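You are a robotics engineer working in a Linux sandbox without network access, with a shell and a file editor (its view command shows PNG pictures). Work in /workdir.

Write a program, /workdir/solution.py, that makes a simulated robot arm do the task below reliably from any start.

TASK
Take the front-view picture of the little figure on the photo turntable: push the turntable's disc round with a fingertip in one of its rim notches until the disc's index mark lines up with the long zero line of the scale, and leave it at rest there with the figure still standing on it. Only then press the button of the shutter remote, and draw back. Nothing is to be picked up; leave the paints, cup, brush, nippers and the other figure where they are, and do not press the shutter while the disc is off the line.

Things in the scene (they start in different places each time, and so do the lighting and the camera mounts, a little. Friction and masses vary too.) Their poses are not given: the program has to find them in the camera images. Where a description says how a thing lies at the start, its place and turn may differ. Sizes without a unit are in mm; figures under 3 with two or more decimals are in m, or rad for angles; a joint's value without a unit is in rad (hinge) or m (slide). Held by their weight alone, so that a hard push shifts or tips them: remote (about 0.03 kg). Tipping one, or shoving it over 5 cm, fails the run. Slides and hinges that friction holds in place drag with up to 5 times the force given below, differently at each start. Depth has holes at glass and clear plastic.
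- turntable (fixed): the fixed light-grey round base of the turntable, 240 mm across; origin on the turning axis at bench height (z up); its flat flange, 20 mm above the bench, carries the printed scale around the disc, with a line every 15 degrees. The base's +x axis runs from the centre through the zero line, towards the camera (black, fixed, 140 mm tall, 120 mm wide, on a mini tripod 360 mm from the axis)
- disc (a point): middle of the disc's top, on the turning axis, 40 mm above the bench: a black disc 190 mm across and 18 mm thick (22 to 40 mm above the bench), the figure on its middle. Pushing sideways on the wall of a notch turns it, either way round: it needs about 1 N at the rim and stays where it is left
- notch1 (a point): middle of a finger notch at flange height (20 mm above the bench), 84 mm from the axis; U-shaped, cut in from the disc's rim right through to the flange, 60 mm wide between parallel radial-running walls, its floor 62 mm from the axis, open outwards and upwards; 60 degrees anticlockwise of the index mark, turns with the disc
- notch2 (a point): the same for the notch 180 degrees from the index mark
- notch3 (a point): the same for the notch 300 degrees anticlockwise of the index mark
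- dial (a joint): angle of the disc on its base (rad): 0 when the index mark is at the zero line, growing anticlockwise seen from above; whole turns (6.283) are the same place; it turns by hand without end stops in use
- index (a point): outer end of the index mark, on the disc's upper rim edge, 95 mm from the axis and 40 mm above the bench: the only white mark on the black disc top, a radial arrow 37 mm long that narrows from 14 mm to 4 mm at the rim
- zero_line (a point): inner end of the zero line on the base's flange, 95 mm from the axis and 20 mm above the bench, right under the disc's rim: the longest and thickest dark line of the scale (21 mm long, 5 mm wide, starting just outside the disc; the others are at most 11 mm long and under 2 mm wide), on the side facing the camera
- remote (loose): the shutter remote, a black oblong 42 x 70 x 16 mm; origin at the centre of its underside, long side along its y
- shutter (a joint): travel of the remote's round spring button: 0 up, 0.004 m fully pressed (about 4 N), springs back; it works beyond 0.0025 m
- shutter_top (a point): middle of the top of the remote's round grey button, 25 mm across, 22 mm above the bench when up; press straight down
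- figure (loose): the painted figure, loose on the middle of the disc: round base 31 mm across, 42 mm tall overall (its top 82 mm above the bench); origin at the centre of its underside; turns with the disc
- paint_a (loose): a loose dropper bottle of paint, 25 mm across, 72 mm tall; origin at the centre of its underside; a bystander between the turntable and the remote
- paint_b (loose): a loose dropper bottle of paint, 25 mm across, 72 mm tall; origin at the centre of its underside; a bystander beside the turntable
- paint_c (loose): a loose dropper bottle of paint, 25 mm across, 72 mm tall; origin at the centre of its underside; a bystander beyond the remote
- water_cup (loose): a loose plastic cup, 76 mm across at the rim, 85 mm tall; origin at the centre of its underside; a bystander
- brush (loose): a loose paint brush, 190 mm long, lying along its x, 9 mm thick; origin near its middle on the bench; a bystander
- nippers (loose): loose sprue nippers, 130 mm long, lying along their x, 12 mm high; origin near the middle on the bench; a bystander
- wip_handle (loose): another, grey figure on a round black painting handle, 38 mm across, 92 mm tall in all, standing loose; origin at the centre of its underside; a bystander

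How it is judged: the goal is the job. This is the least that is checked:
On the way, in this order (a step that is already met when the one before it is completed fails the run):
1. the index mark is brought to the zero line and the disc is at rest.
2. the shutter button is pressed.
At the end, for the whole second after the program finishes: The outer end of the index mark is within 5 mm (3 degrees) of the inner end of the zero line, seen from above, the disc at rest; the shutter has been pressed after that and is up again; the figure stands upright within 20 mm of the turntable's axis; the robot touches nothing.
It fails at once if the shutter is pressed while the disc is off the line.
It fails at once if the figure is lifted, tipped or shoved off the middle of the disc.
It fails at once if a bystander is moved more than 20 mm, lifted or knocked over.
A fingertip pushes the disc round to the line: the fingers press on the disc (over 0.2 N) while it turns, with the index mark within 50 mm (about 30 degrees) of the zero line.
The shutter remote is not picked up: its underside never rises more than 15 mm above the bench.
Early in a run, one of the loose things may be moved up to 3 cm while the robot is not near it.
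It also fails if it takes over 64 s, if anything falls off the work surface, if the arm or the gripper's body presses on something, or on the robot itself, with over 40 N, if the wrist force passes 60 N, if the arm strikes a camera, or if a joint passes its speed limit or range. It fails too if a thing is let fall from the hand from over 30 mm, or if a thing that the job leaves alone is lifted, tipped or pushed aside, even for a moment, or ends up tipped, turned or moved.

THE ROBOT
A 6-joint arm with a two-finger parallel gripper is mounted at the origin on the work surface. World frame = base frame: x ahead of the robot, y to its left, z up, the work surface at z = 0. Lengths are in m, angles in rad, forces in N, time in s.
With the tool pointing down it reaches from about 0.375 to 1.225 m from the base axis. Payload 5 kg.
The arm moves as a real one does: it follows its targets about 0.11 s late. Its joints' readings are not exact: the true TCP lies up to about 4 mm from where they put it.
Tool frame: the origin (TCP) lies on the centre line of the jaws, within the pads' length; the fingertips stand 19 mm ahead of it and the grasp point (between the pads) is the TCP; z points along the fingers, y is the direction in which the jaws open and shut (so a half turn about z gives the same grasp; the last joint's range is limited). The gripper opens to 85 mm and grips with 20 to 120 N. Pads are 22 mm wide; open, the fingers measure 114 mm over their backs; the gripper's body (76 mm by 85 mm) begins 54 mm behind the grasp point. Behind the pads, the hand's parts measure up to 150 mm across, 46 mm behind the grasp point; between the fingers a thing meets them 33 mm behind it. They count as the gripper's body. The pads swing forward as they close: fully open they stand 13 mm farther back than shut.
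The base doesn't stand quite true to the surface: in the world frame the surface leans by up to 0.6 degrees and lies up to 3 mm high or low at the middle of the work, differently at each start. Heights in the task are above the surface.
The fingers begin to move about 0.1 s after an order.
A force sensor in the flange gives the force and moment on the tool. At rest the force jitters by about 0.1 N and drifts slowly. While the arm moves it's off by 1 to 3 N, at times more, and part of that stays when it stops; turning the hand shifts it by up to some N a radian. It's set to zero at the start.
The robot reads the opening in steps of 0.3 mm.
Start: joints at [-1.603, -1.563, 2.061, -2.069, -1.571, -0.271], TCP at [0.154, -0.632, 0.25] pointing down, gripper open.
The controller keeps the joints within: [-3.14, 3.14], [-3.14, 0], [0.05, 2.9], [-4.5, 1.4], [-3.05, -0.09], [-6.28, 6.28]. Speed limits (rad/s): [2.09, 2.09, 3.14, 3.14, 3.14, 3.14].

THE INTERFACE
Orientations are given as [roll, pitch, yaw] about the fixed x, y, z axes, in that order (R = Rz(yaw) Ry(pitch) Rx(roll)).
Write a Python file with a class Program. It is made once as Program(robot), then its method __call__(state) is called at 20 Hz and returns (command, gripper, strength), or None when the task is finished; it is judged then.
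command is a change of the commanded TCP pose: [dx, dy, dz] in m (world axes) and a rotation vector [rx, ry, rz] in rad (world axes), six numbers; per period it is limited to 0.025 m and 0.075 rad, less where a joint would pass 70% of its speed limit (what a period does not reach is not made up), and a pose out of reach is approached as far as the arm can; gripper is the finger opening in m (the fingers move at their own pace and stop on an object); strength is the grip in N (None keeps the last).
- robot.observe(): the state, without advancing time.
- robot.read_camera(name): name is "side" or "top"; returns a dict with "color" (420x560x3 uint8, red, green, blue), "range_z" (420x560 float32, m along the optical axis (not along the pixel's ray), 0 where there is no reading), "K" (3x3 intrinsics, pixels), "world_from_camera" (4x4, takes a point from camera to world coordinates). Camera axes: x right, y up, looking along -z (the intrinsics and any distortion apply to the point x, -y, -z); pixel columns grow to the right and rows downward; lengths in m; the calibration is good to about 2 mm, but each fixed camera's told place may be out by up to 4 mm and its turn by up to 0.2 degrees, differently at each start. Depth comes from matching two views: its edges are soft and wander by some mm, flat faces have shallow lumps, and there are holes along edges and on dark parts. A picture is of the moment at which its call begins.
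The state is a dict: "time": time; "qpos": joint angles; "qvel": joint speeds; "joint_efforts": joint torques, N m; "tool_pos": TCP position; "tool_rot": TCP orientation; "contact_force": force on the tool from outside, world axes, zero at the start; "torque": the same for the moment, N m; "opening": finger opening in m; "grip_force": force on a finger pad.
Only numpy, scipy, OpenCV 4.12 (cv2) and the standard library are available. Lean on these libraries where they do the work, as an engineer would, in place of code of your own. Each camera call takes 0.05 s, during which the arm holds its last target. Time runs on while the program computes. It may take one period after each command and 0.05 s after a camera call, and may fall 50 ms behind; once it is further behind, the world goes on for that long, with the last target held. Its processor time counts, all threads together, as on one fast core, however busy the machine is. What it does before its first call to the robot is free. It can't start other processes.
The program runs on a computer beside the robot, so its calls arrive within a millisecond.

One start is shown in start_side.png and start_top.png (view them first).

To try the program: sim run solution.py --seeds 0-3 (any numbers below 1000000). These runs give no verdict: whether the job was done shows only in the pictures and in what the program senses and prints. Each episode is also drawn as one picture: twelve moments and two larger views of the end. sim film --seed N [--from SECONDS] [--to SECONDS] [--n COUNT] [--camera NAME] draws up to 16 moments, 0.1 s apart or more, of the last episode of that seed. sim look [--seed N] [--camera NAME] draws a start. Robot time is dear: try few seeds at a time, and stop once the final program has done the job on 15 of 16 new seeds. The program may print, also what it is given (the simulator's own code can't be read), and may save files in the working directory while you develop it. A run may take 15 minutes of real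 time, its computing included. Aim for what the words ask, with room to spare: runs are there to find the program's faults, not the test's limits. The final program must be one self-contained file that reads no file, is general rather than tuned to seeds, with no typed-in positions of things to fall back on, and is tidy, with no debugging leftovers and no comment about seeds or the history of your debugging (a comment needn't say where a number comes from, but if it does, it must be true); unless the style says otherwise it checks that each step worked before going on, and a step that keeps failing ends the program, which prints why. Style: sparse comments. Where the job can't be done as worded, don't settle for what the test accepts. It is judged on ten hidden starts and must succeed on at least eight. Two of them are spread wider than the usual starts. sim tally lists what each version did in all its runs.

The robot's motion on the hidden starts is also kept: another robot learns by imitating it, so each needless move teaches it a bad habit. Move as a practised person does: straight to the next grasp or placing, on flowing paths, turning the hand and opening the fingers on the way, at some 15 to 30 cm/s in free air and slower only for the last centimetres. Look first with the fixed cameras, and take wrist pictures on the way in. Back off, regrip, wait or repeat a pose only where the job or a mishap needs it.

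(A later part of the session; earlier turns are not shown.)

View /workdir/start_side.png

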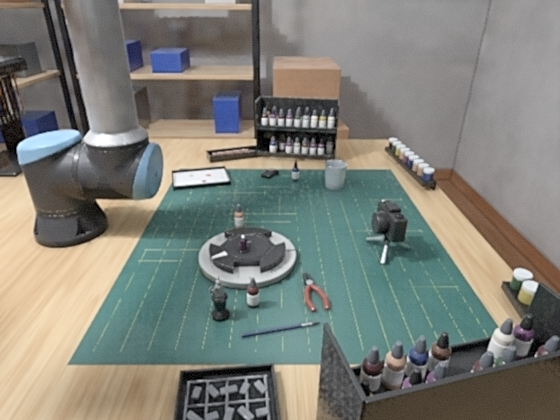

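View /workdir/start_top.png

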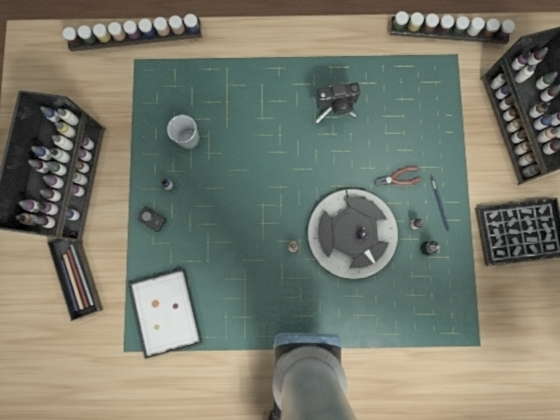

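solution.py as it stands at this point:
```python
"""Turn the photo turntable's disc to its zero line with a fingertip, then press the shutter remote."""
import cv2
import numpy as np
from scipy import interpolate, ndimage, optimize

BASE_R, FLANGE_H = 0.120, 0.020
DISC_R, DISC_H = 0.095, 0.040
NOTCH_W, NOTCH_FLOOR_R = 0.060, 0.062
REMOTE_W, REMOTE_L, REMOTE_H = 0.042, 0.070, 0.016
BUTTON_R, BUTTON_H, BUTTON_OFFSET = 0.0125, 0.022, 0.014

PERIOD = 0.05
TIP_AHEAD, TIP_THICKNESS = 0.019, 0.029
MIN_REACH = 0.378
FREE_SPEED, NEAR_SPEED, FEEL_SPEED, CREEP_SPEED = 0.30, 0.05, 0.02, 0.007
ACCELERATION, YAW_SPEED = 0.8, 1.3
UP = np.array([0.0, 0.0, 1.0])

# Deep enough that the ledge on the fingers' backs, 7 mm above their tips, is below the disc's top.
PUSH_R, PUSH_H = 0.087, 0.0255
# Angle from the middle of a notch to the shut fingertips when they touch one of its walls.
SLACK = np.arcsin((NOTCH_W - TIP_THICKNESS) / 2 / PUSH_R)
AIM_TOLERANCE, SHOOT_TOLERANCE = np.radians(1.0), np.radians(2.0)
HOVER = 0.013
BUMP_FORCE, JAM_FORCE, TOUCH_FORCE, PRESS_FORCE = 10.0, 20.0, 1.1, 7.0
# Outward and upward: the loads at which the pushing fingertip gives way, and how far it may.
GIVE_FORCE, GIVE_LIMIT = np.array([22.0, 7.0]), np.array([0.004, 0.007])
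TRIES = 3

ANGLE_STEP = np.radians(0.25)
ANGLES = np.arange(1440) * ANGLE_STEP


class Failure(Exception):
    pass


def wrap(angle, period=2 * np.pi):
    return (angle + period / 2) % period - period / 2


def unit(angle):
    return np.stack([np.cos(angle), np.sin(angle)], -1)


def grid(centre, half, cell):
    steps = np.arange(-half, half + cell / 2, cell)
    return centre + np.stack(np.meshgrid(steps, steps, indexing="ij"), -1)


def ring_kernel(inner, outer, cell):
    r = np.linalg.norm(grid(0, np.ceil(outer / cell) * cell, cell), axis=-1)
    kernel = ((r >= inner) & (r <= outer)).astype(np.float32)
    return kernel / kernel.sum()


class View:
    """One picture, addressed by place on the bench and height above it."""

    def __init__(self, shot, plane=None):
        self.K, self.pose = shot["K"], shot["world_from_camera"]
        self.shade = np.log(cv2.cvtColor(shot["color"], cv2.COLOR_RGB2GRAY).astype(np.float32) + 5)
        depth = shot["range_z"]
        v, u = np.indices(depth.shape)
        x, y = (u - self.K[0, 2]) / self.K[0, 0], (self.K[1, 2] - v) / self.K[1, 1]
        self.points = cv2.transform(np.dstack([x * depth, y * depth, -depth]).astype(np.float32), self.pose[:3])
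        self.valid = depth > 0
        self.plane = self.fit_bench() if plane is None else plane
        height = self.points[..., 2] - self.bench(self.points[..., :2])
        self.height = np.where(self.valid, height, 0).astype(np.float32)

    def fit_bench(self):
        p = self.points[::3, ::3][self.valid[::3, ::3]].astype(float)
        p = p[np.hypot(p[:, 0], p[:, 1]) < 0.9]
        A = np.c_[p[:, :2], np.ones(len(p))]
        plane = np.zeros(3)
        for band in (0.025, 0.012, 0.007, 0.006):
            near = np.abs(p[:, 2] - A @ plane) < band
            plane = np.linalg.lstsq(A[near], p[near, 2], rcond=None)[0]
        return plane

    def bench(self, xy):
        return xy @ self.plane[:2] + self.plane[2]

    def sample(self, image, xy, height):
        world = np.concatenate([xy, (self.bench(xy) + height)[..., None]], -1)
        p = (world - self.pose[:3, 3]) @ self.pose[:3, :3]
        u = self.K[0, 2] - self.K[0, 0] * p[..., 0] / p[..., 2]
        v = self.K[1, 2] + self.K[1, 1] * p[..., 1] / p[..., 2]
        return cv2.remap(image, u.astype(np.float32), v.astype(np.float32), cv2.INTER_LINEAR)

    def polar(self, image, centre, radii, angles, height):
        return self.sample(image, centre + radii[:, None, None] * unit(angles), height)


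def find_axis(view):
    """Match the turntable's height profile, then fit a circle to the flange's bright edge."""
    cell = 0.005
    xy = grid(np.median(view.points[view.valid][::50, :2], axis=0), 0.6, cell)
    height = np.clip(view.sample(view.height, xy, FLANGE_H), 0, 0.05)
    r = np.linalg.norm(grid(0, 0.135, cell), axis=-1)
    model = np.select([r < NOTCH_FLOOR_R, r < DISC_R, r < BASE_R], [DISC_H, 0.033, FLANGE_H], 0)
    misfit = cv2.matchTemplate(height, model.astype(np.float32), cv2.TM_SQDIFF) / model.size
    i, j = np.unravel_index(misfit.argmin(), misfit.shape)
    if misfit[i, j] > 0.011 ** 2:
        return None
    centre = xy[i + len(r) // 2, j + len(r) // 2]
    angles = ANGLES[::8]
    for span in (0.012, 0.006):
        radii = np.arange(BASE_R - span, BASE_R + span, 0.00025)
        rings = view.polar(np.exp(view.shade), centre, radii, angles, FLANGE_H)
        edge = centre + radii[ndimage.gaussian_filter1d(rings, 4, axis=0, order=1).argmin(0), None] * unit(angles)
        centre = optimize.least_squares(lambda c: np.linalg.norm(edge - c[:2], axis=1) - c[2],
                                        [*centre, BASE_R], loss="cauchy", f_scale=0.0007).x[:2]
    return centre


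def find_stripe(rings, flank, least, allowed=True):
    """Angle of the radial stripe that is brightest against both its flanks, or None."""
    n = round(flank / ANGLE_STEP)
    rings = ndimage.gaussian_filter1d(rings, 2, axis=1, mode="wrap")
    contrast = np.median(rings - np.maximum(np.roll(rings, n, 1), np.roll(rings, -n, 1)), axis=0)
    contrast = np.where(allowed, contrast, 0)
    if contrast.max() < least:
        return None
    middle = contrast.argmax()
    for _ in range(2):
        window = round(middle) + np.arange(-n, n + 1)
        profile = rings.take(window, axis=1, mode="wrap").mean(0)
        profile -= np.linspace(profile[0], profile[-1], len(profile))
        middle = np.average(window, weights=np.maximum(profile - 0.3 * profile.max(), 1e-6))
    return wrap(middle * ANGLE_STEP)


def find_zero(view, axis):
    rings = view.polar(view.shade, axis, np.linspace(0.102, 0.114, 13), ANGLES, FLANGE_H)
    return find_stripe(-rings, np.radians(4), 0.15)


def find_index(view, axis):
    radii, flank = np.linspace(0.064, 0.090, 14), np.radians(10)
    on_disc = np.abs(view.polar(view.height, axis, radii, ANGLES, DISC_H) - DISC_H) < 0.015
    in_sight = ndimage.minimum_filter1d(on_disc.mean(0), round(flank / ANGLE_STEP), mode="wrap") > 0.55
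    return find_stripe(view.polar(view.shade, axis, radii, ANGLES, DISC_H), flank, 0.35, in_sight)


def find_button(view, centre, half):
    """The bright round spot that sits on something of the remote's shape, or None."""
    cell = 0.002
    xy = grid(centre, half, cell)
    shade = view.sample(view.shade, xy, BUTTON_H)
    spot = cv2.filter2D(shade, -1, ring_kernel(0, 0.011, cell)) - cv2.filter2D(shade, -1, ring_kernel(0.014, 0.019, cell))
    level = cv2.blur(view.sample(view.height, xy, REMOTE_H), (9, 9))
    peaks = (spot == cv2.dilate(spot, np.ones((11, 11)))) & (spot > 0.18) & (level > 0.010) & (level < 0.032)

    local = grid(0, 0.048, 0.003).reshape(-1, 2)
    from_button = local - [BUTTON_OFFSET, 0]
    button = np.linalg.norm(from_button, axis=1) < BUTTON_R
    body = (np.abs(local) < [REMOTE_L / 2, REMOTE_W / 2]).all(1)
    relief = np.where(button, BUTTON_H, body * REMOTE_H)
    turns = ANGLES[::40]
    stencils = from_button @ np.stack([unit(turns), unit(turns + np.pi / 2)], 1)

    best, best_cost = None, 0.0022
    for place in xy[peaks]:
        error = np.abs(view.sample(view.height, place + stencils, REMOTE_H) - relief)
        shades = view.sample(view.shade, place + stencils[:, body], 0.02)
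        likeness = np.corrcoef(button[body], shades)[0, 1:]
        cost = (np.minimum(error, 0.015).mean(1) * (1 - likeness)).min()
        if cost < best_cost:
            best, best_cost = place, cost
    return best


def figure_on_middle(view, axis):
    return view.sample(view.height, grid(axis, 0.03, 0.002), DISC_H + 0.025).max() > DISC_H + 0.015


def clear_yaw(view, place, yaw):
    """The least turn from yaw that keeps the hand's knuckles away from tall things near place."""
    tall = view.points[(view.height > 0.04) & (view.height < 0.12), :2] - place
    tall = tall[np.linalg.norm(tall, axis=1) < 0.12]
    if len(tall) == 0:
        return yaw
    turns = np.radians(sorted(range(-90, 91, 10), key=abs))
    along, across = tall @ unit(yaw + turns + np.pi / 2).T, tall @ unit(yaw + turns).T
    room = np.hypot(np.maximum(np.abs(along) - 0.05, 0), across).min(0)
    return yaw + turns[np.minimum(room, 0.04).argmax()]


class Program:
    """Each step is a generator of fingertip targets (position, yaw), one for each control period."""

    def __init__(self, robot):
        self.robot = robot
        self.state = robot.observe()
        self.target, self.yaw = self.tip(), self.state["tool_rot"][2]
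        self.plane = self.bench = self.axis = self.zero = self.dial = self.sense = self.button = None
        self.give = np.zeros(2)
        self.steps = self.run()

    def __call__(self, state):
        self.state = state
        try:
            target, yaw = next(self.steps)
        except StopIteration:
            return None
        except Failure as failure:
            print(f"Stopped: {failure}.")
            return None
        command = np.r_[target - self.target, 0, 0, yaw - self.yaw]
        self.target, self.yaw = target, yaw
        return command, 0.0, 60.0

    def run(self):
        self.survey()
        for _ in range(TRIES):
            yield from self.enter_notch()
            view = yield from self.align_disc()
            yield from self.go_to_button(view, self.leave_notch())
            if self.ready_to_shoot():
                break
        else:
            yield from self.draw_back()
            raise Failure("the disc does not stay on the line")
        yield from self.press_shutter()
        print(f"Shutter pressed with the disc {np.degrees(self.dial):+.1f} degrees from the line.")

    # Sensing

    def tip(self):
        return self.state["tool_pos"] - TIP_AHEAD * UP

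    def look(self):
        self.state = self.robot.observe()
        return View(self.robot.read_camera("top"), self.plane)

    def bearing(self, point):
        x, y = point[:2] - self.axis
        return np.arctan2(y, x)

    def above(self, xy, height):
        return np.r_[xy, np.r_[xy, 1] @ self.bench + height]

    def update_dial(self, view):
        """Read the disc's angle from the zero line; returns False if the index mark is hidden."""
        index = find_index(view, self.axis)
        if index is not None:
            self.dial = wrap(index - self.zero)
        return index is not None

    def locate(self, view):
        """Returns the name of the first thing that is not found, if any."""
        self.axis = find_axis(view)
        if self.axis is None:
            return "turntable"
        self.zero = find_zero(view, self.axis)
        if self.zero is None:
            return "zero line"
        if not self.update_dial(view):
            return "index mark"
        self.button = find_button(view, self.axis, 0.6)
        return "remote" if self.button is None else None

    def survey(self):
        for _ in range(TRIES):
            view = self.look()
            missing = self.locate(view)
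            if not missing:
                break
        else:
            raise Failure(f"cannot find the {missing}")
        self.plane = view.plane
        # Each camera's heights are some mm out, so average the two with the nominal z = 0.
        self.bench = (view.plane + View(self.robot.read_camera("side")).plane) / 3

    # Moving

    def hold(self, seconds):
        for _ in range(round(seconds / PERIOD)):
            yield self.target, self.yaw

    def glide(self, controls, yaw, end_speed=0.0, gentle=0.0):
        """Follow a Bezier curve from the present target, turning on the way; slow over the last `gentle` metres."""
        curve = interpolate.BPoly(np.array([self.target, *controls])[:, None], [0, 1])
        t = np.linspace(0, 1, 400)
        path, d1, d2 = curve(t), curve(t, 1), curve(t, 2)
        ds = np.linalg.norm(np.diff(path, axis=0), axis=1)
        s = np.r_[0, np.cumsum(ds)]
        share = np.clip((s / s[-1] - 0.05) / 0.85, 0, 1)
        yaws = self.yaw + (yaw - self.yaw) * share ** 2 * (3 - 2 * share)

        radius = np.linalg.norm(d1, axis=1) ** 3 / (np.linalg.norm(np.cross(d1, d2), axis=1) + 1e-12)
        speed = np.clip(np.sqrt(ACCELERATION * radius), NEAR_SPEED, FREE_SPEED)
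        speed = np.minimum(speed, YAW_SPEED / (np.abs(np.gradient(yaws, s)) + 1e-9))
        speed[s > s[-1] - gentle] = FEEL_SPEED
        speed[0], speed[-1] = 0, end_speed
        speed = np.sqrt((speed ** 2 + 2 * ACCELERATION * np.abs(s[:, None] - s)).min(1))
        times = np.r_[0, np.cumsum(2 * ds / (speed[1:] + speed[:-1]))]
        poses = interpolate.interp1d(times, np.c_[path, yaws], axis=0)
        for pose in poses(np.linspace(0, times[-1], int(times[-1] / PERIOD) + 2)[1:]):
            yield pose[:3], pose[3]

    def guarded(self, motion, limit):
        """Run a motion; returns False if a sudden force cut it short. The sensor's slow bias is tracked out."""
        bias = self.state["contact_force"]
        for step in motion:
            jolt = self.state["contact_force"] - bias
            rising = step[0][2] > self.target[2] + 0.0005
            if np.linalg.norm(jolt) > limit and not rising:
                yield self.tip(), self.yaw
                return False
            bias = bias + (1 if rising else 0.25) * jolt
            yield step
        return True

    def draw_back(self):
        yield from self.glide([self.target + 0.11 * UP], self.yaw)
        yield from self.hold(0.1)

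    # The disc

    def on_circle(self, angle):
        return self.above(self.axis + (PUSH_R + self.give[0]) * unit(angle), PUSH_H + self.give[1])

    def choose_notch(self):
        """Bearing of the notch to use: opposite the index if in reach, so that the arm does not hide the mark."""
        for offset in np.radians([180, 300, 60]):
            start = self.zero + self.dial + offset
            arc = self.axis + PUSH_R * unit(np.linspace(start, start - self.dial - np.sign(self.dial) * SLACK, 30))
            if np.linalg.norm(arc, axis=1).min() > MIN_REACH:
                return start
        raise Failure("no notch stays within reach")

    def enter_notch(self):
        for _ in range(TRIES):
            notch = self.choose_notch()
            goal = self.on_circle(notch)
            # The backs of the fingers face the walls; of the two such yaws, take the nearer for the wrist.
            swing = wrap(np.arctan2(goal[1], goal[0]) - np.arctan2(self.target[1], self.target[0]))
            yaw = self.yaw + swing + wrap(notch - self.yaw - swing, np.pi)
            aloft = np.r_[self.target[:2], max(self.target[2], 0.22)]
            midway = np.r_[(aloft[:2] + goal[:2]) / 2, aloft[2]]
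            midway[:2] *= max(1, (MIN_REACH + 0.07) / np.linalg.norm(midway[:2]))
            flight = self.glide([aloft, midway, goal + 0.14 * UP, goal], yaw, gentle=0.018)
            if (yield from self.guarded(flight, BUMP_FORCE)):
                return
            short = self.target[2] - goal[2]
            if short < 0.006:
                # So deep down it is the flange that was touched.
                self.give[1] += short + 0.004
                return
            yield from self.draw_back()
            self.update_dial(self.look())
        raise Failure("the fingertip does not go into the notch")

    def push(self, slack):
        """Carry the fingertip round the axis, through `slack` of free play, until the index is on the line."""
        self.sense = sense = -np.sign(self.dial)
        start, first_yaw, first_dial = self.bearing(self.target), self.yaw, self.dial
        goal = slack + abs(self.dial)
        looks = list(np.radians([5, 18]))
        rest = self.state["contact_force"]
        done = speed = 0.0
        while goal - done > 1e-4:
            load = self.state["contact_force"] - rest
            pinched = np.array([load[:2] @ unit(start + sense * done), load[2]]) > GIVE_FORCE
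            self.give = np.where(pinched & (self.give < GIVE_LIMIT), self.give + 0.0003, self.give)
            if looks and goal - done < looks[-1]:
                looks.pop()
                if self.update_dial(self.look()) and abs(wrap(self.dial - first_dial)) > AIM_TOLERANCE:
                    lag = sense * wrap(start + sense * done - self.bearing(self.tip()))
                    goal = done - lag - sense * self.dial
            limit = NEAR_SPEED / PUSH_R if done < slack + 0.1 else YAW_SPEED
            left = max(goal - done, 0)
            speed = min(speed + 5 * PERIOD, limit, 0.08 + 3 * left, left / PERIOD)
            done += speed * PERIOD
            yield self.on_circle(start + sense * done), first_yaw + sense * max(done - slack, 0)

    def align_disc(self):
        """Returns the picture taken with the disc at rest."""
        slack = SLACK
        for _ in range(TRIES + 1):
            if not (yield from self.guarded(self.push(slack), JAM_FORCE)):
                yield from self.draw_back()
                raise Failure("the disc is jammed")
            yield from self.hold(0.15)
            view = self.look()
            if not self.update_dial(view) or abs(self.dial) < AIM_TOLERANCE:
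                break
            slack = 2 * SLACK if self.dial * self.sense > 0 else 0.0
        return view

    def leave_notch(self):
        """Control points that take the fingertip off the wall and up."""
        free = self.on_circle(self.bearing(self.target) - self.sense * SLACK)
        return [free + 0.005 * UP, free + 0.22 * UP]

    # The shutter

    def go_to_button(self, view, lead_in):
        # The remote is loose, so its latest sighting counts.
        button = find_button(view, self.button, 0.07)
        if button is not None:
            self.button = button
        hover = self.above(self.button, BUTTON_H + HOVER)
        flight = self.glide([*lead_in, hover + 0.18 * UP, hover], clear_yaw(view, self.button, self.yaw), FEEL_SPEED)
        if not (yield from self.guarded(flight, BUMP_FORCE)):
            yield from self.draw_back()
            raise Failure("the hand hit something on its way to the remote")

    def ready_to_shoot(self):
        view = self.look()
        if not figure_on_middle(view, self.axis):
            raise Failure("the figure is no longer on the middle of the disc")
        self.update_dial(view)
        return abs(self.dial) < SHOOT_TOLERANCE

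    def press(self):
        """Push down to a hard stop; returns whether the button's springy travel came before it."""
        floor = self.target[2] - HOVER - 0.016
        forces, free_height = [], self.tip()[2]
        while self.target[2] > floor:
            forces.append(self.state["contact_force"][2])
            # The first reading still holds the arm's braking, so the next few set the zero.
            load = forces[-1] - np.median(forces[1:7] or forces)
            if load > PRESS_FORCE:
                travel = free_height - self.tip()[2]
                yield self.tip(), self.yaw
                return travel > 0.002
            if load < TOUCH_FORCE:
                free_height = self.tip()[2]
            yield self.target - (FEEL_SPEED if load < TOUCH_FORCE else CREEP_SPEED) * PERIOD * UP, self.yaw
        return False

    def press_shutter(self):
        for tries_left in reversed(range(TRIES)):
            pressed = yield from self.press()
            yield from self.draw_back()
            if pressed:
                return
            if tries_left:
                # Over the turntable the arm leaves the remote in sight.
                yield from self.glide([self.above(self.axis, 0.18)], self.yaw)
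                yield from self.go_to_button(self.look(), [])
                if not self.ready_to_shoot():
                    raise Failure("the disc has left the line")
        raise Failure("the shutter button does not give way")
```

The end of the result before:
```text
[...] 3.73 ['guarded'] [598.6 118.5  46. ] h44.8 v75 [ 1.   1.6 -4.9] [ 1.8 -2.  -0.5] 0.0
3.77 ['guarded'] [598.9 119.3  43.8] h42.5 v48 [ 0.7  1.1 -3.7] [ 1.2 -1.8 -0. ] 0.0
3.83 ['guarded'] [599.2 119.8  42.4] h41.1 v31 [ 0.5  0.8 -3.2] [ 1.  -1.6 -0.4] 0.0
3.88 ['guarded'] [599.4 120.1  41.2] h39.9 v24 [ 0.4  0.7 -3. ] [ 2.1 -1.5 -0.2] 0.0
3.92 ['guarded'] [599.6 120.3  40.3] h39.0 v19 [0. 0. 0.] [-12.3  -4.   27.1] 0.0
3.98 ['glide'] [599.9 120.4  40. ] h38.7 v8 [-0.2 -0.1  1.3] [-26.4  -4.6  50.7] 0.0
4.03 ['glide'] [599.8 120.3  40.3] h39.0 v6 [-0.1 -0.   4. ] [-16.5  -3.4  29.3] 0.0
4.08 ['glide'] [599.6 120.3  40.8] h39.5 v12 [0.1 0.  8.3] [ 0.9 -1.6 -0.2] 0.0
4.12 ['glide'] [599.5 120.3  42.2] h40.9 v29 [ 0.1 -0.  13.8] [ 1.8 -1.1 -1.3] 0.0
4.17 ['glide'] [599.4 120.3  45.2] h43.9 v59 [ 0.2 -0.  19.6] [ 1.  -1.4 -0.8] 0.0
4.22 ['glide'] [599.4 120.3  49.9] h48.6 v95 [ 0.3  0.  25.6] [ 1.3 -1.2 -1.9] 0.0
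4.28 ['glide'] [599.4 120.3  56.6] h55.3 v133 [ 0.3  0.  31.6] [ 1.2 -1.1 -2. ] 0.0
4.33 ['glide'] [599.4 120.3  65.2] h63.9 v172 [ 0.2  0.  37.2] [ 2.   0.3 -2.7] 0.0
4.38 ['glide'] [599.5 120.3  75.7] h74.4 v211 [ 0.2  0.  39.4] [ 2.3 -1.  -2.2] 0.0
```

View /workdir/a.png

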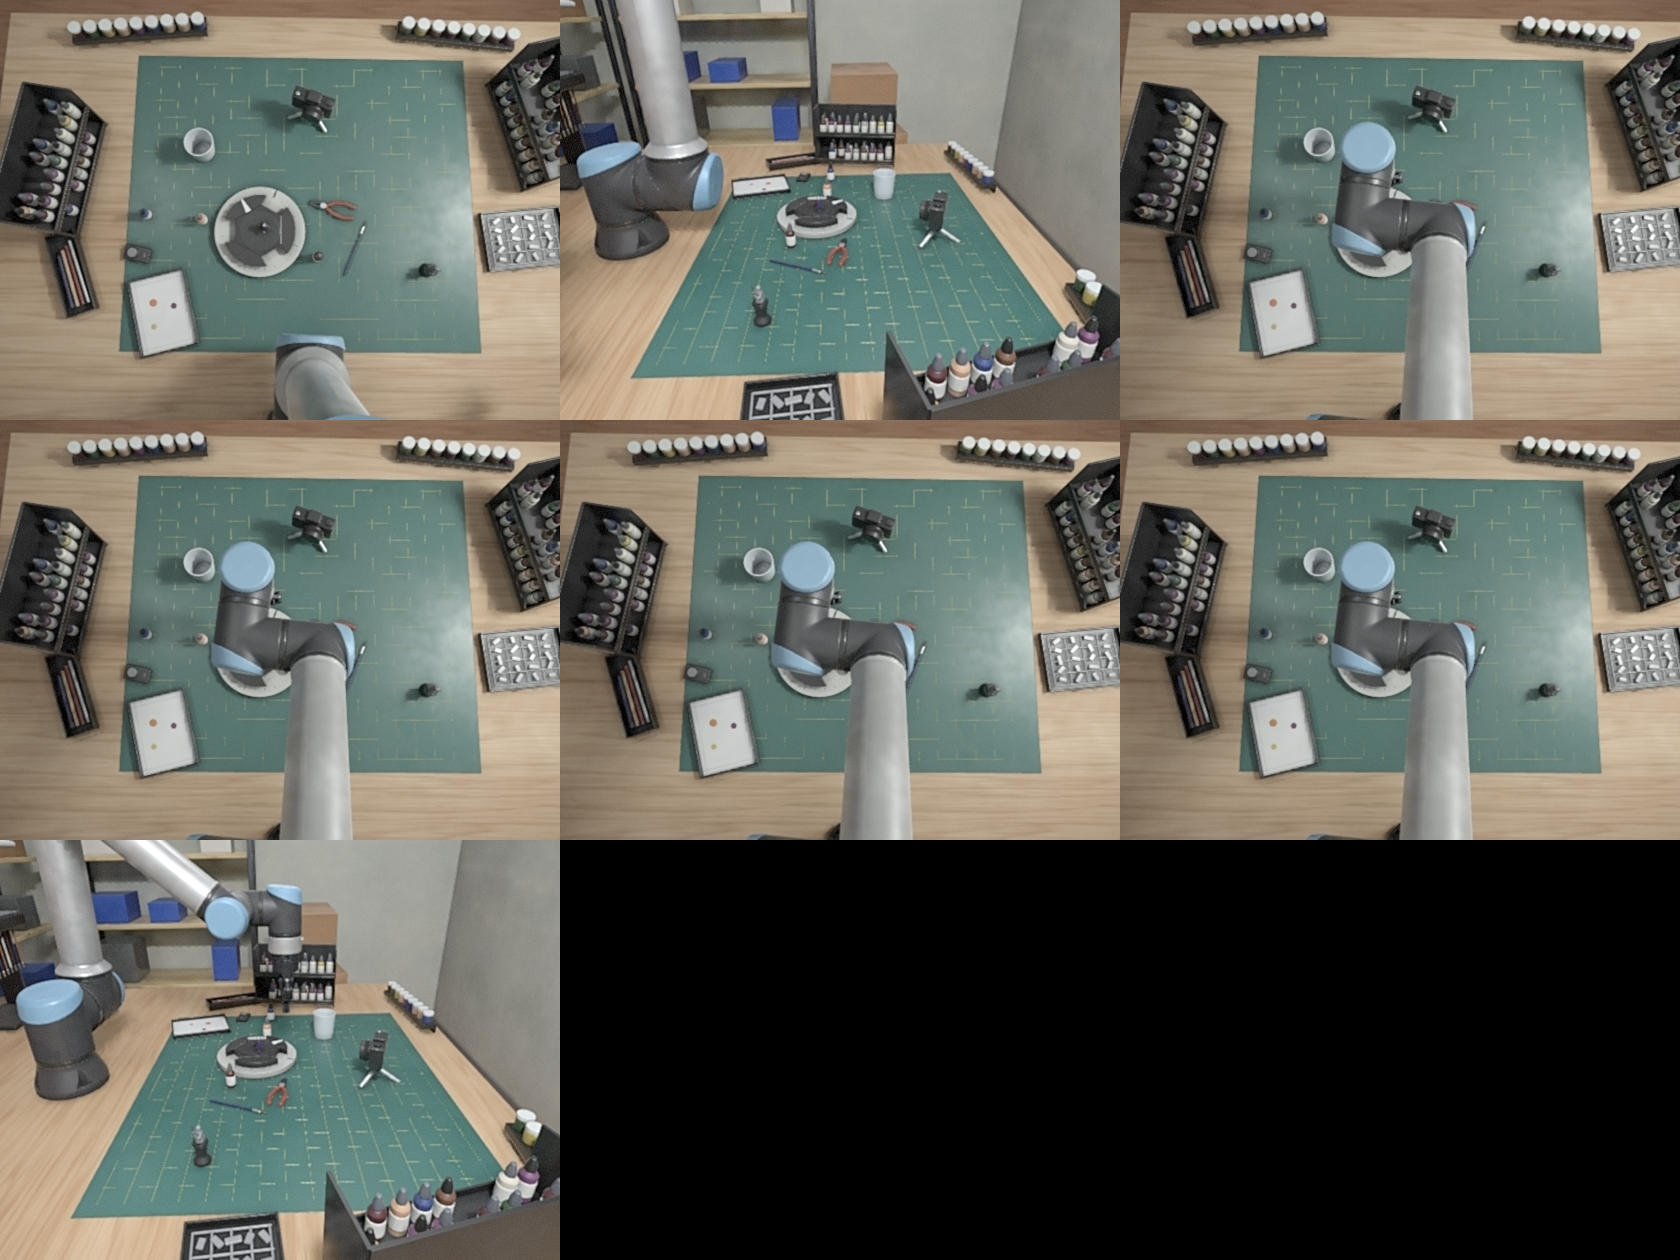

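```bash
cd /workdir; python3 - <<'E'
import pickle,glob,numpy as np
for f in glob.glob('data/r_*'):
    L=pickle.load(open(f,'rb'))['log'];b=None;m={}
    for st,tg,y,n in L:
        F=st['contact_force'];b=F if b is None else b;j=F-b;b=b+.25*j
        if 'guarded' in n: m[n[1]]=np.maximum(m.get(n[1],0),[np.linalg.norm(j),j[2]]).round(1)
    print(f,m)
s=open('solution.py').read()
def rep(a,b):
    global s
    assert s.count(a)==1,a
    s=s.replace(a,b)
rep("""                yield self.tip(), self.yaw
                return False
""","""                yield self.tip() + RECOIL * UP, self.yaw
                yield from self.hold(0.2)
                return False
""")
rep("""                yield self.tip(), self.yaw
                return travel""","""                yield self.tip() + RECOIL * UP, self.yaw
                return travel""")
rep("HOVER = 0.013","HOVER, RECOIL = 0.013, 0.003")
rep("0.05, 0.02, 0.007","0.05, 0.018, 0.007")
rep("10.0, 20.0, 1.1","8.0, 20.0, 1.1")
rep("""            if short < 0.006:""","""            if short < RECOIL + 0.006:""")
rep("short + 0.004","short + 0.002")
rep("""            yield from self.draw_back()
            self.update_dial(self.look())
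""","""            self.update_dial((yield from self.look_from_aside()))
""")
rep("""    # The disc
""",'''    def look_from_aside(self):
        """To the right of the turntable the arm hides neither the disc nor the remote."""
        aside = self.above(self.axis - [0, 0.2], 0.2)
        yield from self.glide([self.target + 0.25 * UP, aside], self.yaw)
        return self.look()

    # The disc
''')
a=s.index("        for tries_left in")
s=s[:a]+'''        for attempt in range(TRIES):
            if attempt:
                view = yield from self.look_from_aside()
                yield from self.go_to_button(view, [])
                if not self.ready_to_shoot():
                    raise Failure("the disc has left the line")
            if (yield from self.press()):
                yield from self.draw_back()
                return
        yield from self.draw_back()
        raise Failure("the shutter button does not give way")
'''
open('solution.py','w').write(s)
E
for f in f1 f2; do cat solution.py dev_tail.py $f.tail > $f.py; done; sim run f1.py --seeds 8; sim run f2.py --seeds 12
```

```text
data/r_566_58.pkl {'enter_notch': array([3.4, 2.6]), 'align_disc': array([4.2, 2.3]), 'go_to_button': array([8.5, 2.1])}
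data/r_565_-84.pkl {'enter_notch': array([3.3, 1.9]), 'align_disc': array([3.4, 1.7]), 'go_to_button': array([3.4, 2.3])}
data/r_515_-15.pkl {'enter_notch': array([3. , 1.9]), 'align_disc': array([5.5, 2.3]), 'go_to_button': array([5.4, 2.1])}
data/r_559_-6.pkl {'enter_notch': array([50.4, 44.7]), 'align_disc': array([50.7, 44.6])}
data/r_528_-17.pkl {'enter_notch': array([3. , 2.3]), 'align_disc': array([3.8, 2.1]), 'go_to_button': array([2.9, 2.3])}
data/r_574_-99.pkl {'enter_notch': array([3.1, 2.2]), 'align_disc': array([3.3, 2. ]), 'go_to_button': array([4.8, 1.9])}
data/r_514_114.pkl {'enter_notch': array([31.5, 28.8])}
data/r_507_-37.pkl {'enter_notch': array([3.2, 2.2]), 'align_disc': array([4.1, 1.7]), 'go_to_button': array([5.9, 2. ])}
seed 8: ran (20.03 s, 0.13 s of it while the program computed)
  peaks (forces smoothed over 0.04 s; joint_speed as a share of its limit): {'wrist_N': 36.48, 'joint_speed': 0.46}
  printed:
    axis [ 0.559 -0.006] zero 10.5 button [0.545 0.334]
    press False h 23.9
    press True h 26.0
    Shutter pressed with the disc +0.2 degrees from the line.
     0.0s:104.81 6.0s:30.74 6.5s:6.91 7.1s:-4.72 7.5s:-4.81 7.9s:-4.82 8.6s:-1.12 8.6s:-1.12 8.7s:-1.08 9.1s:0.04 11.1s:0.17 16.9s:0.19 give [0.         7.42915253]
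    data/r_559_-6.pkl button moved [2. 0.]
seed 8 drawn, picture: /workdir/pics/film_62_8.png
1 run
seed 12: ran (16.17 s, 0.12 s of it while the program computed)
  peaks (forces smoothed over 0.04 s; joint_speed as a share of its limit): {'wrist_N': 27.65, 'joint_speed': 0.46}
  printed:
    axis [0.514 0.114] zero -21.2 button [0.456 0.448]
    press True h 16.3
    Shutter pressed with the disc +0.3 degrees from the line.
     0.0s:51.99 5.8s:52.03 9.1s:26.70 9.6s:7.04 10.2s:0.39 12.5s:0.30 give [0. 0.]
    data/r_514_114.pkl button moved [0. 0.]
seed 12 drawn, picture: /workdir/pics/film_63_12.png
1 run
```

```bash
cd /workdir; python3 - <<'E'
s=open('solution.py').read()
a=s.index("    def go_to_button");b=s.index("    def ready_to_shoot")
s=s[:a]+'''    def go_to_button(self, view, lead_in=()):
        for _ in range(TRIES):
            # The remote is loose, so its latest sighting counts.
            button = find_button(view, self.button, 0.07)
            if button is not None:
                self.button = button
            hover = self.above(self.button, BUTTON_H + HOVER)
            yaw = clear_yaw(view, self.button, self.yaw)
            flight = self.glide([*lead_in, hover + 0.18 * UP, hover], yaw, end_speed=FEEL_SPEED)
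            if (yield from self.guarded(flight, BUMP_FORCE)):
                return
            view = yield from self.look_from_aside()
            lead_in = ()
        raise Failure("the hand keeps hitting something on its way to the remote")

'''+s[b:]
s=s.replace("self.go_to_button(view, [])","self.go_to_button(view)")
open('solution.py','w').write(s)
E
cat solution.py > exp.py; cat >> exp.py <<'E'

_P=Program
class Program(_P):
    def run(s):
        s.survey()
        g=s.above(np.array([.38,0]),.024)
        yield from s.glide([np.array([.4,-.3,.23]),g+.14*UP,g],0)
        for r in (.38,.36,.345,.33):
            for z in (.024,.12,.024):
                yield from s.glide([s.above(np.array([r,0.001]),z)],s.yaw+.1); yield from s.hold(.3)
                print(r,z,((s.tip()-s.target)*1e3).round(1),s.state['qpos'].round(2),s.state['joint_efforts'].round(0))
E
sim run exp.py --seeds 3
```

```text
seed 3: ran (14.77 s, 0.12 s of it while the program computed)
  peaks (forces smoothed over 0.04 s; joint_speed as a share of its limit): {'wrist_N': 1.25, 'joint_speed': 0.32}
  printed:
    0.38 0.024 [-0.  0. -0.] [-0.47 -1.73  2.72 -2.56 -1.57 -0.57] [  0. -13. -27.  -4.  -0.   0.]
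    0.38 0.12 [ 0. -0.  0.] [-0.47 -1.98  2.61 -2.21 -1.57 -0.67] [  0.  -0. -38.  -4.  -0.  -0.]
    0.38 0.024 [-0.  0. -0.] [-0.47 -1.73  2.72 -2.56 -1.57 -0.77] [  0. -13. -27.  -4.  -0.  -0.]
    0.36 0.024 [0. 0. 0.] [-0.5  -1.78  2.75 -2.54 -1.57 -0.9 ] [  0.  -8. -28.  -4.  -0.   0.]
    0.36 0.12 [ 0. -0. -0.] [-0.5  -2.04  2.64 -2.17 -1.57 -1.  ] [  0.   4. -39.  -4.  -0.   0.]
    0.36 0.024 [-0.  0.  0.] [-0.5  -1.78  2.75 -2.54 -1.57 -1.1 ] [  0.  -9. -28.  -4.  -0.   0.]
    0.345 0.024 [0. 0. 0.] [-0.53 -1.82  2.78 -2.52 -1.57 -1.23] [  0.  -5. -29.  -4.  -0.   0.]
    0.345 0.12 [ 0. -0.  0.] [-0.53 -2.09  2.66 -2.14 -1.57 -1.33] [  0.   8. -40.  -4.  -0.   0.]
    0.345 0.024 [-0.  0.  0.] [-0.53 -1.82  2.78 -2.52 -1.57 -1.43] [  0.  -5. -28.  -4.  -0.   0.]
    0.33 0.024 [0. 0. 0.] [-0.55 -1.87  2.8  -2.5  -1.57 -1.55] [  0.  -1. -29.  -4.  -0.   0.]
    0.33 0.12 [ 0. -0.  0.] [-0.55 -2.14  2.68 -2.11 -1.57 -1.65] [  0.  11. -40.  -4.  -0.   0.]
    0.33 0.024 [-0.1  0.  -0. ] [-0.55 -1.87  2.8  -2.5  -1.57 -1.75] [  0.  -1. -29.  -4.  -0.   0.]
seed 3 drawn, picture: /workdir/pics/film_64_3.png
1 run
```

```bash
cd /workdir; sed -i 's/^MIN_REACH = 0.378/# Least distance from the robot'"'"'s base: just above the bench, and in flight.\nMIN_REACH, FLIGHT_REACH = 0.345, 0.45/; s/(MIN_REACH + 0.07) \//FLIGHT_REACH \//' solution.py; cat solution.py; python3 -m pyflakes solution.py; sim run solution.py --seeds 200-207
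```

```text
"""Turn the photo turntable's disc to its zero line with a fingertip, then press the shutter remote."""
import cv2
import numpy as np
from scipy import interpolate, ndimage, optimize

BASE_R, FLANGE_H = 0.120, 0.020
DISC_R, DISC_H = 0.095, 0.040
NOTCH_W, NOTCH_FLOOR_R = 0.060, 0.062
REMOTE_W, REMOTE_L, REMOTE_H = 0.042, 0.070, 0.016
BUTTON_R, BUTTON_H, BUTTON_OFFSET = 0.0125, 0.022, 0.014

PERIOD = 0.05
TIP_AHEAD, TIP_THICKNESS = 0.019, 0.029
# Least distance from the robot's base: just above the bench, and in flight.
MIN_REACH, FLIGHT_REACH = 0.345, 0.45
FREE_SPEED, NEAR_SPEED, FEEL_SPEED, CREEP_SPEED = 0.30, 0.05, 0.018, 0.007
ACCELERATION, YAW_SPEED = 0.8, 1.3
UP = np.array([0.0, 0.0, 1.0])

# Deep enough that the ledge on the fingers' backs, 7 mm above their tips, is below the disc's top.
PUSH_R, PUSH_H = 0.087, 0.0255
# Angle from the middle of a notch to the shut fingertips when they touch one of its walls.
SLACK = np.arcsin((NOTCH_W - TIP_THICKNESS) / 2 / PUSH_R)
AIM_TOLERANCE, SHOOT_TOLERANCE = np.radians(1.0), np.radians(2.0)
HOVER, RECOIL = 0.013, 0.003
BUMP_FORCE, JAM_FORCE, TOUCH_FORCE, PRESS_FORCE = 8.0, 20.0, 1.1, 7.0
# Outward and upward: the loads at which the pushing fingertip gives way, and how far it may.
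GIVE_FORCE, GIVE_LIMIT = np.array([22.0, 7.0]), np.array([0.004, 0.007])
TRIES = 3

ANGLE_STEP = np.radians(0.25)
ANGLES = np.arange(1440) * ANGLE_STEP


class Failure(Exception):
    pass


def wrap(angle, period=2 * np.pi):
    return (angle + period / 2) % period - period / 2


def unit(angle):
    return np.stack([np.cos(angle), np.sin(angle)], -1)


def grid(centre, half, cell):
    steps = np.arange(-half, half + cell / 2, cell)
    return centre + np.stack(np.meshgrid(steps, steps, indexing="ij"), -1)


def ring_kernel(inner, outer, cell):
    r = np.linalg.norm(grid(0, np.ceil(outer / cell) * cell, cell), axis=-1)
    kernel = ((r >= inner) & (r <= outer)).astype(np.float32)
    return kernel / kernel.sum()


class View:
    """One picture, addressed by place on the bench and height above it."""

    def __init__(self, shot, plane=None):
        self.K, self.pose = shot["K"], shot["world_from_camera"]
        self.shade = np.log(cv2.cvtColor(shot["color"], cv2.COLOR_RGB2GRAY).astype(np.float32) + 5)
        depth = shot["range_z"]
        v, u = np.indices(depth.shape)
        x, y = (u - self.K[0, 2]) / self.K[0, 0], (self.K[1, 2] - v) / self.K[1, 1]
        self.points = cv2.transform(np.dstack([x * depth, y * depth, -depth]).astype(np.float32), self.pose[:3])
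        self.valid = depth > 0
        self.plane = self.fit_bench() if plane is None else plane
        height = self.points[..., 2] - self.bench(self.points[..., :2])
        self.height = np.where(self.valid, height, 0).astype(np.float32)

    def fit_bench(self):
        p = self.points[::3, ::3][self.valid[::3, ::3]].astype(float)
        p = p[np.hypot(p[:, 0], p[:, 1]) < 0.9]
        A = np.c_[p[:, :2], np.ones(len(p))]
        plane = np.zeros(3)
        for band in (0.025, 0.012, 0.007, 0.006):
            near = np.abs(p[:, 2] - A @ plane) < band
            plane = np.linalg.lstsq(A[near], p[near, 2], rcond=None)[0]
        return plane

    def bench(self, xy):
        return xy @ self.plane[:2] + self.plane[2]

    def sample(self, image, xy, height):
        world = np.concatenate([xy, (self.bench(xy) + height)[..., None]], -1)
        p = (world - self.pose[:3, 3]) @ self.pose[:3, :3]
        u = self.K[0, 2] - self.K[0, 0] * p[..., 0] / p[..., 2]
        v = self.K[1, 2] + self.K[1, 1] * p[..., 1] / p[..., 2]
        return cv2.remap(image, u.astype(np.float32), v.astype(np.float32), cv2.INTER_LINEAR)

    def polar(self, image, centre, radii, angles, height):
        return self.sample(image, centre + radii[:, None, None] * unit(angles), height)


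def find_axis(view):
    """Match the turntable's height profile, then fit a circle to the flange's bright edge."""
    cell = 0.005
    xy = grid(np.median(view.points[view.valid][::50, :2], axis=0), 0.6, cell)
    height = np.clip(view.sample(view.height, xy, FLANGE_H), 0, 0.05)
    r = np.linalg.norm(grid(0, 0.135, cell), axis=-1)
    model = np.select([r < NOTCH_FLOOR_R, r < DISC_R, r < BASE_R], [DISC_H, 0.033, FLANGE_H], 0)
    misfit = cv2.matchTemplate(height, model.astype(np.float32), cv2.TM_SQDIFF) / model.size
    i, j = np.unravel_index(misfit.argmin(), misfit.shape)
    if misfit[i, j] > 0.011 ** 2:
        return None
    centre = xy[i + len(r) // 2, j + len(r) // 2]
    angles = ANGLES[::8]
    for span in (0.012, 0.006):
        radii = np.arange(BASE_R - span, BASE_R + span, 0.00025)
        rings = view.polar(np.exp(view.shade), centre, radii, angles, FLANGE_H)
        edge = centre + radii[ndimage.gaussian_filter1d(rings, 4, axis=0, order=1).argmin(0), None] * unit(angles)
        centre = optimize.least_squares(lambda c: np.linalg.norm(edge - c[:2], axis=1) - c[2],
                                        [*centre, BASE_R], loss="cauchy", f_scale=0.0007).x[:2]
    return centre


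def find_stripe(rings, flank, least, allowed=True):
    """Angle of the radial stripe that is brightest against both its flanks, or None."""
    n = round(flank / ANGLE_STEP)
    rings = ndimage.gaussian_filter1d(rings, 2, axis=1, mode="wrap")
    contrast = np.median(rings - np.maximum(np.roll(rings, n, 1), np.roll(rings, -n, 1)), axis=0)
    contrast = np.where(allowed, contrast, 0)
    if contrast.max() < least:
        return None
    middle = contrast.argmax()
    for _ in range(2):
        window = round(middle) + np.arange(-n, n + 1)
        profile = rings.take(window, axis=1, mode="wrap").mean(0)
        profile -= np.linspace(profile[0], profile[-1], len(profile))
        middle = np.average(window, weights=np.maximum(profile - 0.3 * profile.max(), 1e-6))
    return wrap(middle * ANGLE_STEP)


def find_zero(view, axis):
    rings = view.polar(view.shade, axis, np.linspace(0.102, 0.114, 13), ANGLES, FLANGE_H)
    return find_stripe(-rings, np.radians(4), 0.15)


def find_index(view, axis):
    radii, flank = np.linspace(0.064, 0.090, 14), np.radians(10)
    on_disc = np.abs(view.polar(view.height, axis, radii, ANGLES, DISC_H) - DISC_H) < 0.015
    in_sight = ndimage.minimum_filter1d(on_disc.mean(0), round(flank / ANGLE_STEP), mode="wrap") > 0.55
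    return find_stripe(view.polar(view.shade, axis, radii, ANGLES, DISC_H), flank, 0.35, in_sight)


def find_button(view, centre, half):
    """The bright round spot that sits on something of the remote's shape, or None."""
    cell = 0.002
    xy = grid(centre, half, cell)
    shade = view.sample(view.shade, xy, BUTTON_H)
    spot = cv2.filter2D(shade, -1, ring_kernel(0, 0.011, cell)) - cv2.filter2D(shade, -1, ring_kernel(0.014, 0.019, cell))
    level = cv2.blur(view.sample(view.height, xy, REMOTE_H), (9, 9))
    peaks = (spot == cv2.dilate(spot, np.ones((11, 11)))) & (spot > 0.18) & (level > 0.010) & (level < 0.032)

    local = grid(0, 0.048, 0.003).reshape(-1, 2)
    from_button = local - [BUTTON_OFFSET, 0]
    button = np.linalg.norm(from_button, axis=1) < BUTTON_R
    body = (np.abs(local) < [REMOTE_L / 2, REMOTE_W / 2]).all(1)
    relief = np.where(button, BUTTON_H, body * REMOTE_H)
    turns = ANGLES[::40]
    stencils = from_button @ np.stack([unit(turns), unit(turns + np.pi / 2)], 1)

    best, best_cost = None, 0.0022
    for place in xy[peaks]:
        error = np.abs(view.sample(view.height, place + stencils, REMOTE_H) - relief)
        shades = view.sample(view.shade, place + stencils[:, body], 0.02)
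        likeness = np.corrcoef(button[body], shades)[0, 1:]
        cost = (np.minimum(error, 0.015).mean(1) * (1 - likeness)).min()
        if cost < best_cost:
            best, best_cost = place, cost
    return best


def figure_on_middle(view, axis):
    return view.sample(view.height, grid(axis, 0.03, 0.002), DISC_H + 0.025).max() > DISC_H + 0.015


def clear_yaw(view, place, yaw):
    """The least turn from yaw that keeps the hand's knuckles away from tall things near place."""
    tall = view.points[(view.height > 0.04) & (view.height < 0.12), :2] - place
    tall = tall[np.linalg.norm(tall, axis=1) < 0.12]
    if len(tall) == 0:
        return yaw
    turns = np.radians(sorted(range(-90, 91, 10), key=abs))
    along, across = tall @ unit(yaw + turns + np.pi / 2).T, tall @ unit(yaw + turns).T
    room = np.hypot(np.maximum(np.abs(along) - 0.05, 0), across).min(0)
    return yaw + turns[np.minimum(room, 0.04).argmax()]


class Program:
    """Each step is a generator of fingertip targets (position, yaw), one for each control period."""

    def __init__(self, robot):
        self.robot = robot
        self.state = robot.observe()
        self.target, self.yaw = self.tip(), self.state["tool_rot"][2]
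        self.plane = self.bench = self.axis = self.zero = self.dial = self.sense = self.button = None
        self.give = np.zeros(2)
        self.steps = self.run()

    def __call__(self, state):
        self.state = state
        try:
            target, yaw = next(self.steps)
        except StopIteration:
            return None
        except Failure as failure:
            print(f"Stopped: {failure}.")
            return None
        command = np.r_[target - self.target, 0, 0, yaw - self.yaw]
        self.target, self.yaw = target, yaw
        return command, 0.0, 60.0

    def run(self):
        self.survey()
        for _ in range(TRIES):
            yield from self.enter_notch()
            view = yield from self.align_disc()
            yield from self.go_to_button(view, self.leave_notch())
            if self.ready_to_shoot():
                break
        else:
            yield from self.draw_back()
            raise Failure("the disc does not stay on the line")
        yield from self.press_shutter()
        print(f"Shutter pressed with the disc {np.degrees(self.dial):+.1f} degrees from the line.")

    # Sensing

    def tip(self):
        return self.state["tool_pos"] - TIP_AHEAD * UP

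    def look(self):
        self.state = self.robot.observe()
        return View(self.robot.read_camera("top"), self.plane)

    def bearing(self, point):
        x, y = point[:2] - self.axis
        return np.arctan2(y, x)

    def above(self, xy, height):
        return np.r_[xy, np.r_[xy, 1] @ self.bench + height]

    def update_dial(self, view):
        """Read the disc's angle from the zero line; returns False if the index mark is hidden."""
        index = find_index(view, self.axis)
        if index is not None:
            self.dial = wrap(index - self.zero)
        return index is not None

    def locate(self, view):
        """Returns the name of the first thing that is not found, if any."""
        self.axis = find_axis(view)
        if self.axis is None:
            return "turntable"
        self.zero = find_zero(view, self.axis)
        if self.zero is None:
            return "zero line"
        if not self.update_dial(view):
            return "index mark"
        self.button = find_button(view, self.axis, 0.6)
        return "remote" if self.button is None else None

    def survey(self):
        for _ in range(TRIES):
            view = self.look()
            missing = self.locate(view)
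            if not missing:
                break
        else:
            raise Failure(f"cannot find the {missing}")
        self.plane = view.plane
        # Each camera's heights are some mm out, so average the two with the nominal z = 0.
        self.bench = (view.plane + View(self.robot.read_camera("side")).plane) / 3

    # Moving

    def hold(self, seconds):
        for _ in range(round(seconds / PERIOD)):
            yield self.target, self.yaw

    def glide(self, controls, yaw, end_speed=0.0, gentle=0.0):
        """Follow a Bezier curve from the present target, turning on the way; slow over the last `gentle` metres."""
        curve = interpolate.BPoly(np.array([self.target, *controls])[:, None], [0, 1])
        t = np.linspace(0, 1, 400)
        path, d1, d2 = curve(t), curve(t, 1), curve(t, 2)
        ds = np.linalg.norm(np.diff(path, axis=0), axis=1)
        s = np.r_[0, np.cumsum(ds)]
        share = np.clip((s / s[-1] - 0.05) / 0.85, 0, 1)
        yaws = self.yaw + (yaw - self.yaw) * share ** 2 * (3 - 2 * share)

        radius = np.linalg.norm(d1, axis=1) ** 3 / (np.linalg.norm(np.cross(d1, d2), axis=1) + 1e-12)
        speed = np.clip(np.sqrt(ACCELERATION * radius), NEAR_SPEED, FREE_SPEED)
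        speed = np.minimum(speed, YAW_SPEED / (np.abs(np.gradient(yaws, s)) + 1e-9))
        speed[s > s[-1] - gentle] = FEEL_SPEED
        speed[0], speed[-1] = 0, end_speed
        speed = np.sqrt((speed ** 2 + 2 * ACCELERATION * np.abs(s[:, None] - s)).min(1))
        times = np.r_[0, np.cumsum(2 * ds / (speed[1:] + speed[:-1]))]
        poses = interpolate.interp1d(times, np.c_[path, yaws], axis=0)
        for pose in poses(np.linspace(0, times[-1], int(times[-1] / PERIOD) + 2)[1:]):
            yield pose[:3], pose[3]

    def guarded(self, motion, limit):
        """Run a motion; returns False if a sudden force cut it short. The sensor's slow bias is tracked out."""
        bias = self.state["contact_force"]
        for step in motion:
            jolt = self.state["contact_force"] - bias
            rising = step[0][2] > self.target[2] + 0.0005
            if np.linalg.norm(jolt) > limit and not rising:
                yield self.tip() + RECOIL * UP, self.yaw
                yield from self.hold(0.2)
                return False
            bias = bias + (1 if rising else 0.25) * jolt
            yield step
        return True

    def draw_back(self):
        yield from self.glide([self.target + 0.11 * UP], self.yaw)
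        yield from self.hold(0.1)

    def look_from_aside(self):
        """To the right of the turntable the arm hides neither the disc nor the remote."""
        aside = self.above(self.axis - [0, 0.2], 0.2)
        yield from self.glide([self.target + 0.25 * UP, aside], self.yaw)
        return self.look()

    # The disc

    def on_circle(self, angle):
        return self.above(self.axis + (PUSH_R + self.give[0]) * unit(angle), PUSH_H + self.give[1])

    def choose_notch(self):
        """Bearing of the notch to use: opposite the index if in reach, so that the arm does not hide the mark."""
        for offset in np.radians([180, 300, 60]):
            start = self.zero + self.dial + offset
            arc = self.axis + PUSH_R * unit(np.linspace(start, start - self.dial - np.sign(self.dial) * SLACK, 30))
            if np.linalg.norm(arc, axis=1).min() > MIN_REACH:
                return start
        raise Failure("no notch stays within reach")

    def enter_notch(self):
        for _ in range(TRIES):
            notch = self.choose_notch()
            goal = self.on_circle(notch)
            # The backs of the fingers face the walls; of the two such yaws, take the nearer for the wrist.
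            swing = wrap(np.arctan2(goal[1], goal[0]) - np.arctan2(self.target[1], self.target[0]))
            yaw = self.yaw + swing + wrap(notch - self.yaw - swing, np.pi)
            aloft = np.r_[self.target[:2], max(self.target[2], 0.22)]
            midway = np.r_[(aloft[:2] + goal[:2]) / 2, aloft[2]]
            midway[:2] *= max(1, FLIGHT_REACH / np.linalg.norm(midway[:2]))
            flight = self.glide([aloft, midway, goal + 0.14 * UP, goal], yaw, gentle=0.018)
            if (yield from self.guarded(flight, BUMP_FORCE)):
                return
            short = self.target[2] - goal[2]
            if short < RECOIL + 0.006:
                # So deep down it is the flange that was touched.
                self.give[1] += short + 0.002
                return
            self.update_dial((yield from self.look_from_aside()))
        raise Failure("the fingertip does not go into the notch")

    def push(self, slack):
        """Carry the fingertip round the axis, through `slack` of free play, until the index is on the line."""
        self.sense = sense = -np.sign(self.dial)
        start, first_yaw, first_dial = self.bearing(self.target), self.yaw, self.dial
        goal = slack + abs(self.dial)
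        looks = list(np.radians([5, 18]))
        rest = self.state["contact_force"]
        done = speed = 0.0
        while goal - done > 1e-4:
            load = self.state["contact_force"] - rest
            pinched = np.array([load[:2] @ unit(start + sense * done), load[2]]) > GIVE_FORCE
            self.give = np.where(pinched & (self.give < GIVE_LIMIT), self.give + 0.0003, self.give)
            if looks and goal - done < looks[-1]:
                looks.pop()
                if self.update_dial(self.look()) and abs(wrap(self.dial - first_dial)) > AIM_TOLERANCE:
                    lag = sense * wrap(start + sense * done - self.bearing(self.tip()))
                    goal = done - lag - sense * self.dial
            limit = NEAR_SPEED / PUSH_R if done < slack + 0.1 else YAW_SPEED
            left = max(goal - done, 0)
            speed = min(speed + 5 * PERIOD, limit, 0.08 + 3 * left, left / PERIOD)
            done += speed * PERIOD
            yield self.on_circle(start + sense * done), first_yaw + sense * max(done - slack, 0)

    def align_disc(self):
        """Returns the picture taken with the disc at rest."""
        slack = SLACK
        for _ in range(TRIES + 1):
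            if not (yield from self.guarded(self.push(slack), JAM_FORCE)):
                yield from self.draw_back()
                raise Failure("the disc is jammed")
            yield from self.hold(0.15)
            view = self.look()
            if not self.update_dial(view) or abs(self.dial) < AIM_TOLERANCE:
                break
            slack = 2 * SLACK if self.dial * self.sense > 0 else 0.0
        return view

    def leave_notch(self):
        """Control points that take the fingertip off the wall and up."""
        free = self.on_circle(self.bearing(self.target) - self.sense * SLACK)
        return [free + 0.005 * UP, free + 0.22 * UP]

    # The shutter

    def go_to_button(self, view, lead_in=()):
        for _ in range(TRIES):
            # The remote is loose, so its latest sighting counts.
            button = find_button(view, self.button, 0.07)
            if button is not None:
                self.button = button
            hover = self.above(self.button, BUTTON_H + HOVER)
            yaw = clear_yaw(view, self.button, self.yaw)
            flight = self.glide([*lead_in, hover + 0.18 * UP, hover], yaw, end_speed=FEEL_SPEED)
            if (yield from self.guarded(flight, BUMP_FORCE)):
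                return
            view = yield from self.look_from_aside()
            lead_in = ()
        raise Failure("the hand keeps hitting something on its way to the remote")

    def ready_to_shoot(self):
        view = self.look()
        if not figure_on_middle(view, self.axis):
            raise Failure("the figure is no longer on the middle of the disc")
        self.update_dial(view)
        return abs(self.dial) < SHOOT_TOLERANCE

    def press(self):
        """Push down to a hard stop; returns whether the button's springy travel came before it."""
        floor = self.target[2] - HOVER - 0.016
        forces, free_height = [], self.tip()[2]
        while self.target[2] > floor:
            forces.append(self.state["contact_force"][2])
            # The first reading still holds the arm's braking, so the next few set the zero.
            load = forces[-1] - np.median(forces[1:7] or forces)
            if load > PRESS_FORCE:
                travel = free_height - self.tip()[2]
                yield self.tip() + RECOIL * UP, self.yaw
                return travel > 0.002
            if load < TOUCH_FORCE:
                free_height = self.tip()[2]
            yield self.target - (FEEL_SPEED if load < TOUCH_FORCE else CREEP_SPEED) * PERIOD * UP, self.yaw
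        return False

    def press_shutter(self):
        for attempt in range(TRIES):
            if attempt:
                view = yield from self.look_from_aside()
                yield from self.go_to_button(view)
                if not self.ready_to_shoot():
                    raise Failure("the disc has left the line")
            if (yield from self.press()):
                yield from self.draw_back()
                return
        yield from self.draw_back()
        raise Failure("the shutter button does not give way")
seed 200: ran (13.54 s, 0.14 s of it while the program computed)
  peaks (forces smoothed over 0.04 s; joint_speed as a share of its limit): {'wrist_N': 10.81, 'joint_speed': 0.48}
  printed:
    Shutter pressed with the disc +0.1 degrees from the line.
seed 201: ran (13.67 s, 0.12 s of it while the program computed)
  peaks (forces smoothed over 0.04 s; joint_speed as a share of its limit): {'wrist_N': 13.68, 'joint_speed': 0.45}
  printed:
    Shutter pressed with the disc -0.0 degrees from the line.
seed 202: ran (12.22 s, 0.17 s of it while the program computed)
  peaks (forces smoothed over 0.04 s; joint_speed as a share of its limit): {'wrist_N': 10.55, 'joint_speed': 0.48}
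  printed:
    Shutter pressed with the disc -0.0 degrees from the line.
seed 203: ran (13.46 s, 0.11 s of it while the program computed)
  peaks (forces smoothed over 0.04 s; joint_speed as a share of its limit): {'wrist_N': 14.29, 'joint_speed': 0.46}
  printed:
    Shutter pressed with the disc +0.1 degrees from the line.
seed 204: ran (12.07 s, 0.12 s of it while the program computed)
  peaks (forces smoothed over 0.04 s; joint_speed as a share of its limit): {'wrist_N': 11.25, 'joint_speed': 0.49}
  printed:
    Shutter pressed with the disc +0.2 degrees from the line.
seed 205: ran (12.23 s, 0.13 s of it while the program computed)
  peaks (forces smoothed over 0.04 s; joint_speed as a share of its limit): {'wrist_N': 11.0, 'joint_speed': 0.49}
  printed:
    Shutter pressed with the disc -0.1 degrees from the line.
seed 206: ran (13.94 s, 0.09 s of it while the program computed)
  peaks (forces smoothed over 0.04 s; joint_speed as a share of its limit): {'wrist_N': 11.3, 'joint_speed': 0.46}
  printed:
    Shutter pressed with the disc +0.0 degrees from the line.
seed 207: ran (12.22 s, 0.12 s of it while the program computed)
  peaks (forces smoothed over 0.04 s; joint_speed as a share of its limit): {'wrist_N': 9.47, 'joint_speed': 0.46}
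  printed:
    Shutter pressed with the disc +0.6 degrees from the line.
seed 200 drawn, picture: /workdir/pics/film_72_200.png
seed 201 drawn, picture: /workdir/pics/film_72_201.png
seed 202 drawn, picture: /workdir/pics/film_72_202.png
seed 203 drawn, picture: /workdir/pics/film_72_203.png
seed 204 drawn, picture: /workdir/pics/film_72_204.png
seed 205 drawn, picture: /workdir/pics/film_72_205.png
seed 206 drawn, picture: /workdir/pics/film_72_206.png
seed 207 drawn, picture: /workdir/pics/film_72_207.png
8 run
```

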